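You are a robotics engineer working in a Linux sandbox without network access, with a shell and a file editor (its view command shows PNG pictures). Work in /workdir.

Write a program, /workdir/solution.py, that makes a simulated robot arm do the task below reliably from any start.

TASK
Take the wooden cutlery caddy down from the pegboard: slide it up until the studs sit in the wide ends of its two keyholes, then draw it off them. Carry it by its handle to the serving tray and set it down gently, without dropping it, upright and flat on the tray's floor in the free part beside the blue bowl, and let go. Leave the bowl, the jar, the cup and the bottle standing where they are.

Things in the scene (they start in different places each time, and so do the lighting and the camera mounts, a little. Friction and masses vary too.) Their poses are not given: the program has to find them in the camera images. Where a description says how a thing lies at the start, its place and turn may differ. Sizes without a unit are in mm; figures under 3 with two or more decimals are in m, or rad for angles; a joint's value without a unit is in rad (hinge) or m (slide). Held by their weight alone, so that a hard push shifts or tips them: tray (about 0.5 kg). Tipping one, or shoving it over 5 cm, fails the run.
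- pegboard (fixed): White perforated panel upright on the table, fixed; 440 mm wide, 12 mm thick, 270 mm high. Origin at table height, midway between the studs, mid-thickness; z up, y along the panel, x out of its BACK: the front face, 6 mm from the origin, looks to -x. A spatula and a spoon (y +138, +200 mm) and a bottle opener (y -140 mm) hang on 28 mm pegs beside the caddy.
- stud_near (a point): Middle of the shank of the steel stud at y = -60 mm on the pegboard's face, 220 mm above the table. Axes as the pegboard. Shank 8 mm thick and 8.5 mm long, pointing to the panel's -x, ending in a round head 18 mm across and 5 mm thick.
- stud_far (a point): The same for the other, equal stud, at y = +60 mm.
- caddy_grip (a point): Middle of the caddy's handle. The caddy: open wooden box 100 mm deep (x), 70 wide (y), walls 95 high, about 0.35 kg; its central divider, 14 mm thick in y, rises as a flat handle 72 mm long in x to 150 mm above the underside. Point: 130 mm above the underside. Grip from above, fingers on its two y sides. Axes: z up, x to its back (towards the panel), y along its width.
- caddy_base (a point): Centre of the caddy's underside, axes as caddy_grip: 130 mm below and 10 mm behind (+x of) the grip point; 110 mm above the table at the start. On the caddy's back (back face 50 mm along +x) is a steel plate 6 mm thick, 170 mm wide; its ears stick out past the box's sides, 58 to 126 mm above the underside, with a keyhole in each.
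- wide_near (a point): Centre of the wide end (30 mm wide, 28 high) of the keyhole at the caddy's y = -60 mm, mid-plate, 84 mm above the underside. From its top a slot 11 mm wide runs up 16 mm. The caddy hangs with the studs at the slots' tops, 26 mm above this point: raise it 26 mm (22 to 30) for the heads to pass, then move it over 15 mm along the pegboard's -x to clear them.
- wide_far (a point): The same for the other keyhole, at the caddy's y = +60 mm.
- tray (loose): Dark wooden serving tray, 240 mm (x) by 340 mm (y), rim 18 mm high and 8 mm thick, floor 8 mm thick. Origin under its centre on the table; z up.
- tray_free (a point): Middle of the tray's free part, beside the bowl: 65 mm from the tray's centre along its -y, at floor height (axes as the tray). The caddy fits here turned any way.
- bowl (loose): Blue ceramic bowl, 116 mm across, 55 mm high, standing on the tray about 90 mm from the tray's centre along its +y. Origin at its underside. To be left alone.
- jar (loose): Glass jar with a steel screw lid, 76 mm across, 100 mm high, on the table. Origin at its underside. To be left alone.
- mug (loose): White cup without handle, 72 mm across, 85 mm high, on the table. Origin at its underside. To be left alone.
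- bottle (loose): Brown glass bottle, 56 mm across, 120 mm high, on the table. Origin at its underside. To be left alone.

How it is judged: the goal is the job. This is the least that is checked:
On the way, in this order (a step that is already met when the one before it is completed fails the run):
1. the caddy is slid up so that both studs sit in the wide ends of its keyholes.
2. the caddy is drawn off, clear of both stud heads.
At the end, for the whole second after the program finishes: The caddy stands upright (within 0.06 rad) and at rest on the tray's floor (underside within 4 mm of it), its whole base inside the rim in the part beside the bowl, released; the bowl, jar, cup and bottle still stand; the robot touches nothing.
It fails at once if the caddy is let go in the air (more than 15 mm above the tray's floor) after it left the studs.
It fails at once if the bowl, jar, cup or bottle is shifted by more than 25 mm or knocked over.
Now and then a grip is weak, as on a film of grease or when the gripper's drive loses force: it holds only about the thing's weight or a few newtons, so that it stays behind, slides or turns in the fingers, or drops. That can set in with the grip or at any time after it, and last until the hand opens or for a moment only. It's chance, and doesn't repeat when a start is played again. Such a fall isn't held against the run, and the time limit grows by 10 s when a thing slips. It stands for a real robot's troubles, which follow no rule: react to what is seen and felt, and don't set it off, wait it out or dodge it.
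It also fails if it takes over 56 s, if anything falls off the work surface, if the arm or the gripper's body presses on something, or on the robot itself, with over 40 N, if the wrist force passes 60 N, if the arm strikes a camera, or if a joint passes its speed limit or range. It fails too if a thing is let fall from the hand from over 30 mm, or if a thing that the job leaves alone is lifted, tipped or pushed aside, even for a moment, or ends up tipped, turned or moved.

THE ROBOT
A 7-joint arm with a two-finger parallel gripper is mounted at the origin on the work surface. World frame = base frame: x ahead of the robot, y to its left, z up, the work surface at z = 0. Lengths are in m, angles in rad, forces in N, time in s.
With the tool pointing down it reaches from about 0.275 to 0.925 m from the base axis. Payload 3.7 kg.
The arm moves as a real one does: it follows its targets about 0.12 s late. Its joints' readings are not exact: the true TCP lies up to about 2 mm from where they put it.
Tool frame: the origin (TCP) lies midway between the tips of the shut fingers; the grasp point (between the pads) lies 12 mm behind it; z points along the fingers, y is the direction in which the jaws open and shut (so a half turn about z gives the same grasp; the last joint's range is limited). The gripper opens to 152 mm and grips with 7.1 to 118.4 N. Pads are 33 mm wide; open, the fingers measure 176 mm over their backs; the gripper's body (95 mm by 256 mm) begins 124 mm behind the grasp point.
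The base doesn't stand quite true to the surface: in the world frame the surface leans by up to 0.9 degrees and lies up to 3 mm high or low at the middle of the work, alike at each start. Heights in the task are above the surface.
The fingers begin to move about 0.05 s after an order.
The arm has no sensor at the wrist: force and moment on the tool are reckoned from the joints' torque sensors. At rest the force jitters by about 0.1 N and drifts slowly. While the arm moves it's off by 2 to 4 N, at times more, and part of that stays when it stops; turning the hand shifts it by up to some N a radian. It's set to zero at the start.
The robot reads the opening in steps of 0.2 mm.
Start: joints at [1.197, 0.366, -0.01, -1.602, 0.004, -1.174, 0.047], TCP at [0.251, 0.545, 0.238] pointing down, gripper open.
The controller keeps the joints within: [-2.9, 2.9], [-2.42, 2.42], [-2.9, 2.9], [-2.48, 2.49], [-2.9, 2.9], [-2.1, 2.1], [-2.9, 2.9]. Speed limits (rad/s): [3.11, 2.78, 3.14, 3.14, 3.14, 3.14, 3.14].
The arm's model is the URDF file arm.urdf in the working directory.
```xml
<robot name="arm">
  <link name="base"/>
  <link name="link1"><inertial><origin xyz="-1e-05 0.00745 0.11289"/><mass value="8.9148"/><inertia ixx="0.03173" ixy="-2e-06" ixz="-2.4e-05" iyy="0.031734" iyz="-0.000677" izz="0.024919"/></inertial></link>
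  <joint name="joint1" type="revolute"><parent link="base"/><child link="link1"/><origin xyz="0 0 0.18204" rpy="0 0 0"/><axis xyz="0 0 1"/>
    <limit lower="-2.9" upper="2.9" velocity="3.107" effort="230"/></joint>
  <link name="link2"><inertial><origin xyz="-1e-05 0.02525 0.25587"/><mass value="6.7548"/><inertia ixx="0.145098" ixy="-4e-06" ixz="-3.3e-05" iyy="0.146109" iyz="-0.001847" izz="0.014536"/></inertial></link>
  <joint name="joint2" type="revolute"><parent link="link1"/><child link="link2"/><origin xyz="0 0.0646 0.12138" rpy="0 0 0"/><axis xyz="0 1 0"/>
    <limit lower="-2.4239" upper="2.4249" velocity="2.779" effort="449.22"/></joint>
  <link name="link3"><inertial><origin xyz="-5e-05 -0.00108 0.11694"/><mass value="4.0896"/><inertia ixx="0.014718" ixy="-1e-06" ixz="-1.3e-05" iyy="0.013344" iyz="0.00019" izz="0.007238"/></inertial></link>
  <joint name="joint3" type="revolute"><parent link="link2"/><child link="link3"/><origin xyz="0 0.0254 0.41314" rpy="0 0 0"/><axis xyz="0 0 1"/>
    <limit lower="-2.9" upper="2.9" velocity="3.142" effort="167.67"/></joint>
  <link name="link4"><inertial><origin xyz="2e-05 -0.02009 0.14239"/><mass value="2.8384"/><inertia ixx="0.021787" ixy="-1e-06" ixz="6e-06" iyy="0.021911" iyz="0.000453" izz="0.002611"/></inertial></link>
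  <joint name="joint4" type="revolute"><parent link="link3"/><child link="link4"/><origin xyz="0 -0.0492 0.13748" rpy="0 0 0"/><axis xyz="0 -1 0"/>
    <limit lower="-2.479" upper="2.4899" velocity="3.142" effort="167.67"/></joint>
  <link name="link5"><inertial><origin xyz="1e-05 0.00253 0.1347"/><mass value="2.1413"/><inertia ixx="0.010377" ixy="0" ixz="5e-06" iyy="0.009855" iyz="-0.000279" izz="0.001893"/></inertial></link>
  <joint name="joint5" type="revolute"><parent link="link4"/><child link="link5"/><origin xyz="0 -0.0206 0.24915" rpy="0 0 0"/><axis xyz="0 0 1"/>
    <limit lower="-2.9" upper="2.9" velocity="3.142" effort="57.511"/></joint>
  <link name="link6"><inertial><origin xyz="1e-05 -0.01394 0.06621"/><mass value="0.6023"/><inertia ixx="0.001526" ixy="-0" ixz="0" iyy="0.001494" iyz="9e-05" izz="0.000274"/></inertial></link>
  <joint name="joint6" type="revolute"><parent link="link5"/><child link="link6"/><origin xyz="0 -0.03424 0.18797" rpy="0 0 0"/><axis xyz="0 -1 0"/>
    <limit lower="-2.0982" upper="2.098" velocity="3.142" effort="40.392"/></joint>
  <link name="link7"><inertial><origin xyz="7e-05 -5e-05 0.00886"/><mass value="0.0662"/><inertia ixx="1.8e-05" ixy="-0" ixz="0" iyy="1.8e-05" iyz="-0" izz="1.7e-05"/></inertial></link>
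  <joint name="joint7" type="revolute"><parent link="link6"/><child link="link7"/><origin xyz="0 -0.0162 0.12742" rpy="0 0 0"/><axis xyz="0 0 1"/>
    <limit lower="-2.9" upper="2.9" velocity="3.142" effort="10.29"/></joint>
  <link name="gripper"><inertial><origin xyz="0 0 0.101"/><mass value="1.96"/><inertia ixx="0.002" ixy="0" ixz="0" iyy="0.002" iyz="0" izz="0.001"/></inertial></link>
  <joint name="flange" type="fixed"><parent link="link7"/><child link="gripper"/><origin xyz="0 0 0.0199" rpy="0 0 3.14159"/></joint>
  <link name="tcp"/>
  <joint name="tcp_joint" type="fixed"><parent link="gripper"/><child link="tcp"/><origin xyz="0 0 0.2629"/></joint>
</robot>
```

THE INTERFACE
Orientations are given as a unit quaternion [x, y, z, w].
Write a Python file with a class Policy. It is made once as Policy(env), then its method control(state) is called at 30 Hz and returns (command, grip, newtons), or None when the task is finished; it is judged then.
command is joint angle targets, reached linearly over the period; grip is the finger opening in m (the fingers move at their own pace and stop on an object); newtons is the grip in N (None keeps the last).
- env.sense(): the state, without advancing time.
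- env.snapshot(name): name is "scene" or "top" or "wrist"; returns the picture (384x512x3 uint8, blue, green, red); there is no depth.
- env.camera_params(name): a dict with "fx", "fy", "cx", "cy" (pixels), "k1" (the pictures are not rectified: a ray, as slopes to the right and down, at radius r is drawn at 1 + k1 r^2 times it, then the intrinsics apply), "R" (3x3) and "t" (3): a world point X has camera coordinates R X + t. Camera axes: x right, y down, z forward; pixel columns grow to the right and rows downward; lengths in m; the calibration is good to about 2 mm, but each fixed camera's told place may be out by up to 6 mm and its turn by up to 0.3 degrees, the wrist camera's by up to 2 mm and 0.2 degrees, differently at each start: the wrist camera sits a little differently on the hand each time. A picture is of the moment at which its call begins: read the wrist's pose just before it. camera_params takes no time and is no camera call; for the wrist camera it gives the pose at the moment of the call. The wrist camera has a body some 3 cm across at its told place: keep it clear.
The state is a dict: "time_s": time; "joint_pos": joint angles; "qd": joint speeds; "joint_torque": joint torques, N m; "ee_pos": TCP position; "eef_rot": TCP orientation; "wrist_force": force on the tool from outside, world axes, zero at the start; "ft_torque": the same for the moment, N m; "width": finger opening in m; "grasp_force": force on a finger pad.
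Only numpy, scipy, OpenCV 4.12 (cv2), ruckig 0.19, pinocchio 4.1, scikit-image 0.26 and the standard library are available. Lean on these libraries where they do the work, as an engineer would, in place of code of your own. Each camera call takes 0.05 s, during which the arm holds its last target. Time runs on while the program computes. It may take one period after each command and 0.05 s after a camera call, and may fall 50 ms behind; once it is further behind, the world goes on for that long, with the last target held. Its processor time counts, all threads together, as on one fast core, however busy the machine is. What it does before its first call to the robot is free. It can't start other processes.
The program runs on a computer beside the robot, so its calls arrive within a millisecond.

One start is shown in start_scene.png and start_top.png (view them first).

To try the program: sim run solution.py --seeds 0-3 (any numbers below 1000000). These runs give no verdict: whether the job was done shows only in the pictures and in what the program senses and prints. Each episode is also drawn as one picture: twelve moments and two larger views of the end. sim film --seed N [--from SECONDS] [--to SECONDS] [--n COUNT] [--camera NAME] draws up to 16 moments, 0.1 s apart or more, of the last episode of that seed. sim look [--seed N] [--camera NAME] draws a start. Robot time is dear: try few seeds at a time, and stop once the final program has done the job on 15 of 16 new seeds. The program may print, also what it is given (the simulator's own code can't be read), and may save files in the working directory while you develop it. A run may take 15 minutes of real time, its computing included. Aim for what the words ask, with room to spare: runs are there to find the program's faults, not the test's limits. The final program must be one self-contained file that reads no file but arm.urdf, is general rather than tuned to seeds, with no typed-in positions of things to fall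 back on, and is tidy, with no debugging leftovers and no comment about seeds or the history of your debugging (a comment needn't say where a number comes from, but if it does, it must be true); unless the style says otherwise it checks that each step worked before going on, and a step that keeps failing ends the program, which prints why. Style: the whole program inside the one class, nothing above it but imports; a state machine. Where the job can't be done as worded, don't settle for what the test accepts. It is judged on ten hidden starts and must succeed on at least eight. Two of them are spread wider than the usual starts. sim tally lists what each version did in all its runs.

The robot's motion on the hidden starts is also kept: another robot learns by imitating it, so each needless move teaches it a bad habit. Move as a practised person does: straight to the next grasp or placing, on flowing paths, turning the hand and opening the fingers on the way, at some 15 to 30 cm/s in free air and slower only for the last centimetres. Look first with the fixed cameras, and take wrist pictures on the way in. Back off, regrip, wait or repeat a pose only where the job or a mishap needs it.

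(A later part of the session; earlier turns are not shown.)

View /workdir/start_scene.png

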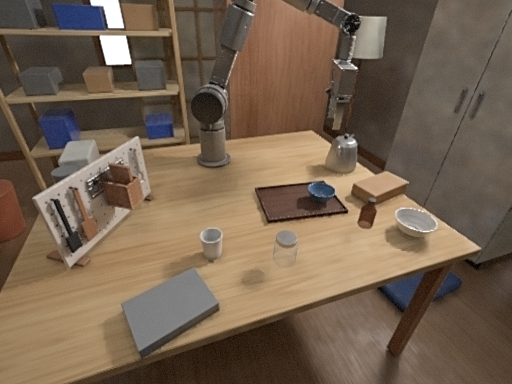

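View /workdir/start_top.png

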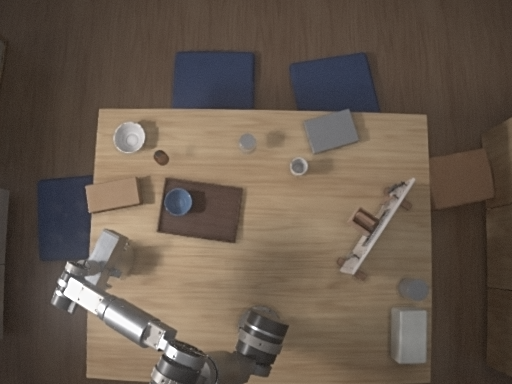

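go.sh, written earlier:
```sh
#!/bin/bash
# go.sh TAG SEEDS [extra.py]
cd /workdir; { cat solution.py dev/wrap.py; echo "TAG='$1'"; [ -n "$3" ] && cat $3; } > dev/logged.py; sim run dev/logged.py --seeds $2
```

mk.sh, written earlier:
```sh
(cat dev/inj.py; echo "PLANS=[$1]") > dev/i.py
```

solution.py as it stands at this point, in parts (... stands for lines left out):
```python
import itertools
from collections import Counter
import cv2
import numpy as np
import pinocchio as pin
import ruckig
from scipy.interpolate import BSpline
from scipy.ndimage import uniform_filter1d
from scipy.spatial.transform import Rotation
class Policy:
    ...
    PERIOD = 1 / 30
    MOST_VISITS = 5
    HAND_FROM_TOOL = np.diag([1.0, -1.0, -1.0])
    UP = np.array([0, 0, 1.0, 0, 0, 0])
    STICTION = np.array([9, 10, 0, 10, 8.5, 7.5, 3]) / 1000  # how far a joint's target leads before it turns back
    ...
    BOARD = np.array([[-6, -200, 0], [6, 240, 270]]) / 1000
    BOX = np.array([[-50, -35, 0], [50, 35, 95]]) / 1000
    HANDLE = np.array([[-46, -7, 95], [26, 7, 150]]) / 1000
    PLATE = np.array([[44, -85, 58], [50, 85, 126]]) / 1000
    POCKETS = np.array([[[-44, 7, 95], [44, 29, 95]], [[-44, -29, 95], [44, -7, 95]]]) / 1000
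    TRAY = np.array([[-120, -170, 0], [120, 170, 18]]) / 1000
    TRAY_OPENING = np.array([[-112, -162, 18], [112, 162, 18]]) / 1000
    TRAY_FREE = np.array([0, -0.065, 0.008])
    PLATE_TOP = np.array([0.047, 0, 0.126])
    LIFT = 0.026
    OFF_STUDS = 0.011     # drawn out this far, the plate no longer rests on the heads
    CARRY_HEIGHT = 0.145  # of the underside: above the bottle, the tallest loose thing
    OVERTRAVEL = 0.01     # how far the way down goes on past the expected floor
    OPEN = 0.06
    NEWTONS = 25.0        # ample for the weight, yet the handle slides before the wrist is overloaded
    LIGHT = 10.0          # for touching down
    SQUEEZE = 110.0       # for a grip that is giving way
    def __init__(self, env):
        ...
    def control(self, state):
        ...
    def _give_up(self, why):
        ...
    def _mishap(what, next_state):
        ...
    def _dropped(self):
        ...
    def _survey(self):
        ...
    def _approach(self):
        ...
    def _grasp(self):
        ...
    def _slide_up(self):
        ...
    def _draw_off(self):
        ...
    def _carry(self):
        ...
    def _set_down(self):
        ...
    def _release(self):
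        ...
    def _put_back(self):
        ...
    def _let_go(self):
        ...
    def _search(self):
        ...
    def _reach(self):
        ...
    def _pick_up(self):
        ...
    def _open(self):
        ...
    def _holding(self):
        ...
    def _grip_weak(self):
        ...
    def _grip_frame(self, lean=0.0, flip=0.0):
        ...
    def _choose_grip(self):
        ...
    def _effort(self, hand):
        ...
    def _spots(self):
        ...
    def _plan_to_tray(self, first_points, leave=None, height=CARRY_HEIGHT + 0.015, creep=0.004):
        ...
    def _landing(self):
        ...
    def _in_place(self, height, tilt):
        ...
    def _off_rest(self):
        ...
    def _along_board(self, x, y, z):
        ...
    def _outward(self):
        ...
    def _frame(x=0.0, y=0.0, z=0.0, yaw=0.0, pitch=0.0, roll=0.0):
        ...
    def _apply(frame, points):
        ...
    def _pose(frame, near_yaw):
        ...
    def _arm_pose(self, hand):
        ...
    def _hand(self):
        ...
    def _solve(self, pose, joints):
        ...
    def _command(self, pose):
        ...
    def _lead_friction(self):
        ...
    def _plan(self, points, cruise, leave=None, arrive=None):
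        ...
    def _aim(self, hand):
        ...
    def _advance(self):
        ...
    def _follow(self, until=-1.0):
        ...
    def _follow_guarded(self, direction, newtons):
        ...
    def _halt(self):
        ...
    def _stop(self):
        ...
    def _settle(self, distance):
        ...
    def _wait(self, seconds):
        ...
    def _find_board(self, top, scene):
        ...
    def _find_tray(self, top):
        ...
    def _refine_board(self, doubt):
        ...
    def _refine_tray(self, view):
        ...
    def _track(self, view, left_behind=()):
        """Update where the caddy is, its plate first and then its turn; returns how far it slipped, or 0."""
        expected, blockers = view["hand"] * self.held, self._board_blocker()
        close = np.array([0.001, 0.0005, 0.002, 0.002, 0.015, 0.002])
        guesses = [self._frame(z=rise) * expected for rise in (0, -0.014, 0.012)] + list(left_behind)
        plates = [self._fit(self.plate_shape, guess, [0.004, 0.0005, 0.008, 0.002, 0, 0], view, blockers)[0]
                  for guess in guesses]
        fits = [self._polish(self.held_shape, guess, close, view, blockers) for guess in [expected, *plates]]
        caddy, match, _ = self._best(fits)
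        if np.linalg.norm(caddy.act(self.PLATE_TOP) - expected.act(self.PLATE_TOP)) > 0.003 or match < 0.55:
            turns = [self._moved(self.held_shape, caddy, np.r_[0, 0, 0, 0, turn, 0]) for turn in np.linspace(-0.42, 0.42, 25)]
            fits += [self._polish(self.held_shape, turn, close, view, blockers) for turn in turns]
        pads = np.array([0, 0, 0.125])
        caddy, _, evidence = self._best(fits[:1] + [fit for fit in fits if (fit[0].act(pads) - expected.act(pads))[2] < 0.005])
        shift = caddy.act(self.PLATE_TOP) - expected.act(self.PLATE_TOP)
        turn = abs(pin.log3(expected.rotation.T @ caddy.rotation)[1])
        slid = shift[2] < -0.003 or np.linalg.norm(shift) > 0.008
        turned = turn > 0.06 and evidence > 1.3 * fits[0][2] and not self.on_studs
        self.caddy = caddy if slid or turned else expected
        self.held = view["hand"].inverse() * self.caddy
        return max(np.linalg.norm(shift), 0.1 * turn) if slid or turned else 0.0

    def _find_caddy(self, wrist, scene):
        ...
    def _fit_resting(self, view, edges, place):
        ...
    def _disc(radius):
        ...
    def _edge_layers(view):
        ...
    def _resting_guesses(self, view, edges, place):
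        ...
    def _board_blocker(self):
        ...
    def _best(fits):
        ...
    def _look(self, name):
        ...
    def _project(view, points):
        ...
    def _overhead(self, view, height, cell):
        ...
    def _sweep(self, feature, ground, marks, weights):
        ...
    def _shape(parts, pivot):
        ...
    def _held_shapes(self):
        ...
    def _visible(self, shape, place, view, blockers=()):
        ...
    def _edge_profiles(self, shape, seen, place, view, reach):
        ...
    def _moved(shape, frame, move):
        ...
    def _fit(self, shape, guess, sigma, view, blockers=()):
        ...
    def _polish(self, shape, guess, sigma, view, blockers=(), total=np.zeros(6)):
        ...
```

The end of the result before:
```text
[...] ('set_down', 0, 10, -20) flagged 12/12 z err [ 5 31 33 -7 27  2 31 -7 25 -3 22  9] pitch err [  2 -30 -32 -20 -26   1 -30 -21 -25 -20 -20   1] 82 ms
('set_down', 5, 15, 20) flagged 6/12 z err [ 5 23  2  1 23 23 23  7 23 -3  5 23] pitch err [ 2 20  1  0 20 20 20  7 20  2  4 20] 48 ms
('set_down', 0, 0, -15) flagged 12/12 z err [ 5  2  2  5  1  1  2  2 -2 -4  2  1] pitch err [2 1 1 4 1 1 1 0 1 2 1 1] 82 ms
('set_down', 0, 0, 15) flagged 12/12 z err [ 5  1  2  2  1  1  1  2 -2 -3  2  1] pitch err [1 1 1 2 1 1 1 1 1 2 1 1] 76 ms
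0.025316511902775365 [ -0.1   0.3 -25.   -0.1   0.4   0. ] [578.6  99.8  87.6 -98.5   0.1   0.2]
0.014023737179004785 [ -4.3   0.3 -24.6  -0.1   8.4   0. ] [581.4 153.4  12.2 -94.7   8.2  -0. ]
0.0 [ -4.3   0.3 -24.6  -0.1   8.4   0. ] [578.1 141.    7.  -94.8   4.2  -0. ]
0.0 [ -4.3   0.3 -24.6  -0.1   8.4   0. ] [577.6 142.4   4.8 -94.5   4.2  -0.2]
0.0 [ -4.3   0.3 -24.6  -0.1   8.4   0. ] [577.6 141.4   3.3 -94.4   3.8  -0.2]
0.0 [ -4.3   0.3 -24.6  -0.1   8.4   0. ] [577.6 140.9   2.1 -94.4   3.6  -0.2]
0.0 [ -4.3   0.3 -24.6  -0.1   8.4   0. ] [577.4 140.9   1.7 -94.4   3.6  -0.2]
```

```bash
cd /workdir; sed -i 's/for rise in (0, -0.014, 0.012)/for rise in (0.012, 0, -0.014, -0.028)/' solution.py
F="rack_shape\|tray_shape\|drawn\|printed\|> approach\|> grasp\|> slide_up\|> draw_off\|held_shape"
sh dev/mk.sh "dict(state='carry',delay=(0.9,2.2),dur=.07,w=.0146)"; dev/go.sh f 23-25 dev/i.py | grep -v "$F"
sh dev/mk.sh "dict(state='draw_off',delay=(0.3,.7),dur=.25,w=.0155)"; dev/go.sh f 26-27 dev/i.py | grep -v "$F"
sh dev/mk.sh "dict(state='carry',delay=(0.8,2.0),dur=.25,w=.0155)"; dev/go.sh f 28-30 dev/i.py | grep -v "$F"
```

```text
seed 23: ran (11.32 s, 0.28 s of it while the program computed)
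  peaks (forces smoothed over 0.04 s; joint_speed as a share of its limit): {'wrist_N': 46.72, 'joint_speed': 0.26}
    PLAN {'state': 'carry', 'delay': 2.065314912490586, 'dur': 0.07, 'w': 0.0146}
       5.99 track slip=0.0 inhand [ 0.9  1.  -0.1] off=[-0.5 -0.3 26.6] tray=
       6.61 track slip=0.0 inhand [ 0.9  1.  -0.1] off=[17.4 -0.2 27.7] tray=
    6.61 -> carry w=13.9 F=[-9.9 -1.7 -4. ]
       8.39 track slip=0.0 inhand [ 0.9  1.  -0.1] off= tray=
       8.74 carry GRIP 0.0 of 25.0 w=14.1
       8.81 carry GRIP 25.3 of 25.0 w=13.9
       8.91 track slip=22.0 inhand [  0.2 -20.4   0.7] off= tray=[3.1 1.8 0.9]
    8.91 -> release w=13.9 F=[-17.4  -3.4  49. ]
       9.82 ['caddy_shape'] [583.5 132.5   4.2 -94.9   0.4   0.4] inhand [ -0.2  -0.9 -82.6  -0.3   0.3   0.1] m=0.70 e=410
    9.82 -> done w=59.9 F=[-7.7 -2.6 -0.3]
    force change {'approach': 10, 'grasp': 8, 'slide_up': 15, 'draw_off': 4, 'carry': 59, 'release': 58}
    /workdir/data/f_585_195.pkl
seed 24: ran (13.01 s, 0.26 s of it while the program computed)
  peaks (forces smoothed over 0.04 s; joint_speed as a share of its limit): {'wrist_N': 15.53, 'joint_speed': 0.21}
    PLAN {'state': 'carry', 'delay': 0.9338597810497926, 'dur': 0.07, 'w': 0.0146}
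       6.17 track slip=0.0 inhand [ 0.7  0.6 -0.1] off=[-0.9  0.5 26.4] tray=
       6.76 track slip=0.0 inhand [ 0.7  0.6 -0.1] off=[16.  -0.3 27.6] tray=
    6.76 -> carry w=13.9 F=[ 1.1 -2.6 -3.8]
       7.78 carry GRIP 0.0 of 25.0 w=14.1
       7.84 carry GRIP 24.6 of 25.0 w=13.9
       8.38 track slip=30.8 inhand [ -0.3 -29.6   0.6] off= tray=
    Mishap: the caddy moved in the fingers.
    9.76 -> set_down w=13.8 F=[ 1.7  0.9 -2.3]
       9.79 set_down GRIP 10.0 of 10.0 w=13.9
       10.59 track slip=0.0 inhand [ -0.3 -29.6   0.6] off= tray=[-0.1  0.3  1.4]
    10.59 -> release w=13.9 F=[-1.3  1.9 15.8]
       11.51 ['caddy_shape'] [440.9  17.1   0.8 -92.7   0.4   0.5] inhand [ -2.    3.4 -85.9   0.1   1.    0.6] m=0.75 e=431
    11.51 -> done w=59.9 F=[ 2.5 -0.4 -0.4]
    force change {'approach': 5, 'grasp': 8, 'slide_up': 14, 'draw_off': 4, 'carry': 32, 'set_down': 6, 'release': 15}
    /workdir/data/f_443_80.pkl
seed 25: ran (11.62 s, 0.28 s of it while the program computed)
  peaks (forces smoothed over 0.04 s; joint_speed as a share of its limit): {'wrist_N': 41.93, 'joint_speed': 0.18}
    PLAN {'state': 'carry', 'delay': 1.9453389266672039, 'dur': 0.07, 'w': 0.0146}
       6.49 track slip=0.0 inhand [ 0.5  0.5 -0.1] off=[-0.6  0.5 26.7] tray=
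       7.08 track slip=0.0 inhand [ 0.5  0.5 -0.1] off=[16.2 -0.1 27.8] tray=
    7.08 -> carry w=13.9 F=[-1.8  0.2 -1.3]
       8.66 track slip=0.0 inhand [ 0.5  0.5 -0.1] off= tray=
       9.11 carry GRIP 0.0 of 25.0 w=14.1
       9.18 carry GRIP 25.4 of 25.0 w=13.9
       9.21 track slip=19.9 inhand [ -0.8 -19.1   0.2] off= tray=[ 2.  -0.4 -0.3]
    9.21 -> release w=13.9 F=[-6.6 -2.  43.9]
       10.12 ['caddy_shape'] [564.4 -64.3   1.8 -78.2   0.5   0.2] inhand [ -0.6   1.1 -79.5   0.1   0.6   0.1] m=0.80 e=484
    10.12 -> done w=59.9 F=[-1.3  0.6  0.7]
    force change {'approach': 5, 'grasp': 5, 'slide_up': 10, 'draw_off': 4, 'carry': 33, 'release': 34}
    /workdir/data/f_548_-2.pkl
3 run
seed 26: ran (17.95 s, 1.22 s of it while the program computed)
  peaks (forces smoothed over 0.04 s; joint_speed as a share of its limit): {'wrist_N': 15.25, 'joint_speed': 0.2}
    PLAN {'state': 'draw_off', 'delay': 0.46831653014038516, 'dur': 0.25, 'w': 0.0155}
       6.24 track slip=0.0 inhand [-1.6  0.3  0. ] off=[ 1.5  0.4 26.4] tray=
       6.79 draw_off GRIP 0.0 of 25.0 w=14.4
       6.83 track slip=4.0 inhand [-1.5 -3.   0.8] off=[17.8 -0.2 23.6] tray=
    6.83 -> carry w=14.9 F=[-0.4 -0.2 -0.5]
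    Mishap: the caddy slid out of the fingers.
    7.17 -> search w=5.5 F=[ 2.2 -2.5 -0.9]
    8.47 -> reach w=59.9 F=[-0.9 -0.   0.2]
       10.73 ['caddy_shape'] [ 565.4 -316.1   -8.4 -128.9    0.5    0.6] inhand [  5.6   0.4 -95.9  -0.7   1.1   0.4] m=0.76 e=364
    11.95 -> pick_up w=13.9 F=[-0.   0.5  2.3]
       12.60 track slip=0.0 inhand [1.2 1.8 0. ] off= tray=
    12.60 -> carry w=13.9 F=[ 2.7  3.3 -5.8]
       14.38 track slip=0.0 inhand [1.2 1.8 0. ] off= tray=
    14.90 -> set_down w=13.9 F=[-0.7  0.  -4.6]
       14.93 set_down GRIP 10.0 of 10.0 w=13.9
       15.53 track slip=0.0 inhand [1.2 1.8 0. ] off= tray=[ 0.3 -0.   0.9]
    15.53 -> release w=13.9 F=[-4.6  4.5 18.3]
       16.45 ['caddy_shape'] [432.4 -42.7   0.4 -94.7  -0.2   0.4] inhand [ -0.1   1.4 -54.7  -0.5  -0.    0.4] m=0.89 e=484
    16.45 -> done w=59.9 F=[ 0.5  0.6 -1.3]
    force change {'approach': 5, 'grasp': 4, 'slide_up': 10, 'draw_off': 5, 'carry': 8, 'search': 6, 'reach': 3, 'pick_up': 18, 'set_down': 12, 'release': 13}
    /workdir/data/f_436_21.pkl
seed 27: ran (18.86 s, 2.36 s of it while the program computed)
  peaks (forces smoothed over 0.04 s; joint_speed as a share of its limit): {'wrist_N': 16.56, 'joint_speed': 0.23}
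    PLAN {'state': 'draw_off', 'delay': 0.6091807193542258, 'dur': 0.25, 'w': 0.0155}
       6.11 track slip=0.0 inhand [ 0.5 -0.3 -0.1] off=[-0.4 -0.5 25.5] tray=
       6.69 track slip=0.0 inhand [ 0.5 -0.3 -0.1] off=[15.7 -0.5 26.6] tray=
    6.69 -> carry w=13.9 F=[-6.   2.3 -2.9]
       6.84 carry GRIP 0.0 of 25.0 w=14.4
    Mishap: the caddy slid out of the fingers.
    7.17 -> search w=5.5 F=[-4.5  1.2 -0.3]
    8.38 -> reach w=59.9 F=[-5.2  1.2  0.7]
       11.88 ['caddy_shape'] [ 419.8 -300.    -7.5 -144.1   -0.2    0.6] inhand [  4.8   1.5 -92.3  -0.7   0.8  -0.1] m=0.87 e=434
    13.12 -> pick_up w=13.9 F=[-3.2  4.7  2.4]
       13.71 track slip=0.0 inhand [0.7 0.5 0.2] off= tray=
    13.71 -> carry w=13.9 F=[-6.6  2.3 -4. ]
       15.39 track slip=0.0 inhand [0.7 0.5 0.2] off= tray=
    15.91 -> set_down w=13.9 F=[-6.7  1.6 -2.1]
       15.94 set_down GRIP 10.0 of 10.0 w=13.9
       16.44 track slip=0.0 inhand [0.7 0.5 0.2] off= tray=[ 1.  -0.1  2.3]
    16.44 -> release w=13.9 F=[-7.6  4.1 15.6]
       17.36 ['caddy_shape'] [461.   -8.4   0.2 -99.2  -0.2   0.2] inhand [ -0.4  -1.1 -57.2  -0.2   0.2   0.1] m=0.86 e=489
    17.36 -> done w=59.9 F=[-4.5  1.1 -0.3]
    force change {'approach': 8, 'grasp': 7, 'slide_up': 13, 'draw_off': 4, 'carry': 5, 'search': 4, 'reach': 4, 'pick_up': 10, 'set_down': 11, 'release': 13}
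    /workdir/data/f_470_55.pkl
2 run
seed 28: ran (15.54 s, 3.48 s of it while the program computed)
  peaks (forces smoothed over 0.04 s; joint_speed as a share of its limit): {'wrist_N': 7.14, 'joint_speed': 0.23}
    PLAN {'state': 'carry', 'delay': 1.8110960797275433, 'dur': 0.25, 'w': 0.0155}
       6.19 track slip=0.0 inhand [ 0.4  1.2 -0.1] off=[-0.4  0.3 27. ] tray=
       6.78 track slip=0.0 inhand [ 0.4  1.2 -0.1] off=[16.6 -0.4 28. ] tray=
    6.78 -> carry w=13.9 F=[-3.   1.  -3.6]
       8.66 carry GRIP 0.0 of 25.0 w=14.4
       8.69 track slip=9.5 inhand [-0.5 -8.1  0.1] off= tray=
    Mishap: the caddy moved in the fingers.
       9.24 track slip=42.1 inhand [  9.  -54.1 -24. ] off= tray=
    Mishap: the caddy moved in the fingers.
    Mishap: the caddy slid out of the fingers.
    9.38 -> search w=0.5 F=[-2.4  0.2  1.7]
    Stopped at 'search': the caddy lies so that the hand cannot get at its handle.
    10.84 -> done w=59.9 F=[-2.2 -0.   0.2]
    force change {'approach': 6, 'grasp': 8, 'slide_up': 16, 'draw_off': 3, 'carry': 7, 'search': 5}
    /workdir/data/f_513_170.pkl
seed 29: ran (31.02 s, 16.28 s of it while the program computed)
  peaks (forces smoothed over 0.04 s; joint_speed as a share of its limit): {'wrist_N': 5.92, 'joint_speed': 0.23}
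    PLAN {'state': 'carry', 'delay': 1.6982386232306763, 'dur': 0.25, 'w': 0.0155}
       6.03 track slip=0.0 inhand [-1.4  1.9 -0.1] off=[ 1.3  0.1 27.6] tray=
       6.62 track slip=0.0 inhand [-1.4  1.9 -0.1] off=[18.1 -0.4 28.6] tray=
    6.62 -> carry w=13.9 F=[-8.8 -5.5 -3.6]
       8.40 carry GRIP 0.0 of 25.0 w=14.4
       8.43 track slip=3.8 inhand [-1.6 -1.4  0.5] off= tray=
       8.75 track slip=42.2 inhand [ 15.4 -60.8 -23.7] off= tray=
    Mishap: the caddy moved in the fingers.
    Mishap: the caddy slid out of the fingers.
    8.88 -> search w=0.6 F=[-4.1 -7.3  0.8]
    Mishap: the caddy is not to be seen.
    Mishap: the caddy is not to be seen.
    Mishap: the caddy is not to be seen.
    Mishap: the caddy is not to be seen.
    Mishap: the caddy is not to be seen.
    Stopped at 'search': this step keeps failing.
    26.20 -> done w=59.9 F=[-5.5 -7.8  1.3]
    force change {'approach': 10, 'grasp': 5, 'slide_up': 12, 'draw_off': 4, 'carry': 7, 'search': 4}
    /workdir/data/f_536_211.pkl
seed 30: ran (20.15 s, 1.25 s of it while the program computed)
  peaks (forces smoothed over 0.04 s; joint_speed as a share of its limit): {'wrist_N': 16.23, 'joint_speed': 0.19}
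    PLAN {'state': 'carry', 'delay': 1.7468872734542007, 'dur': 0.25, 'w': 0.0155}
       6.70 track slip=0.0 inhand [-1.1 -0.5 -0.1] off=[ 1.2  0.5 25.5] tray=
       7.28 track slip=0.0 inhand [-1.1 -0.5 -0.1] off=[17.9  0.5 26.6] tray=
    7.28 -> carry w=13.9 F=[-0.3 -3.1 -3.4]
       9.10 carry GRIP 0.0 of 25.0 w=14.4
    Mishap: the caddy slid out of the fingers.
    9.43 -> search w=5.5 F=[ 1.7 -3.1  0.6]
    10.57 -> reach w=59.9 F=[ 0.2 -1.7  0.6]
       13.07 ['caddy_shape'] [441.6 -32.9 -11.5 -88.6   0.3   1. ] inhand [  4.9  -3.9 -92.2   0.2   0.7   1.2] m=0.84 e=478
    14.28 -> pick_up w=13.9 F=[ 1.5 -0.8  4.8]
       14.90 track slip=0.0 inhand [ 0.6  3.2 -0.3] off= tray=
    14.90 -> carry w=13.9 F=[ 1.3 -1.9 -5.8]
       16.48 track slip=0.0 inhand [ 0.6  3.2 -0.3] off= tray=
    17.03 -> set_down w=13.9 F=[ 1.4 -1.6 -2.8]
       17.07 set_down GRIP 10.0 of 10.0 w=13.9
       17.73 track slip=0.0 inhand [ 0.6  3.2 -0.3] off= tray=[0.1 0.3 0. ]
    17.73 -> release w=13.9 F=[-2.3  0.5 20. ]
       18.65 ['caddy_shape'] [394.1 192.8  -0.2 -85.8   0.8   0.3] inhand [ -0.4   2.  -52.4  -0.1   0.6   0.4] m=0.82 e=546
    18.65 -> done w=59.9 F=[ 0.7 -0.3 -0.1]
    force change {'approach': 4, 'grasp': 9, 'slide_up': 15, 'draw_off': 2, 'carry': 5, 'search': 4, 'reach': 3, 'pick_up': 10, 'set_down': 18, 'release': 18}
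    /workdir/data/f_388_255.pkl
3 run
```

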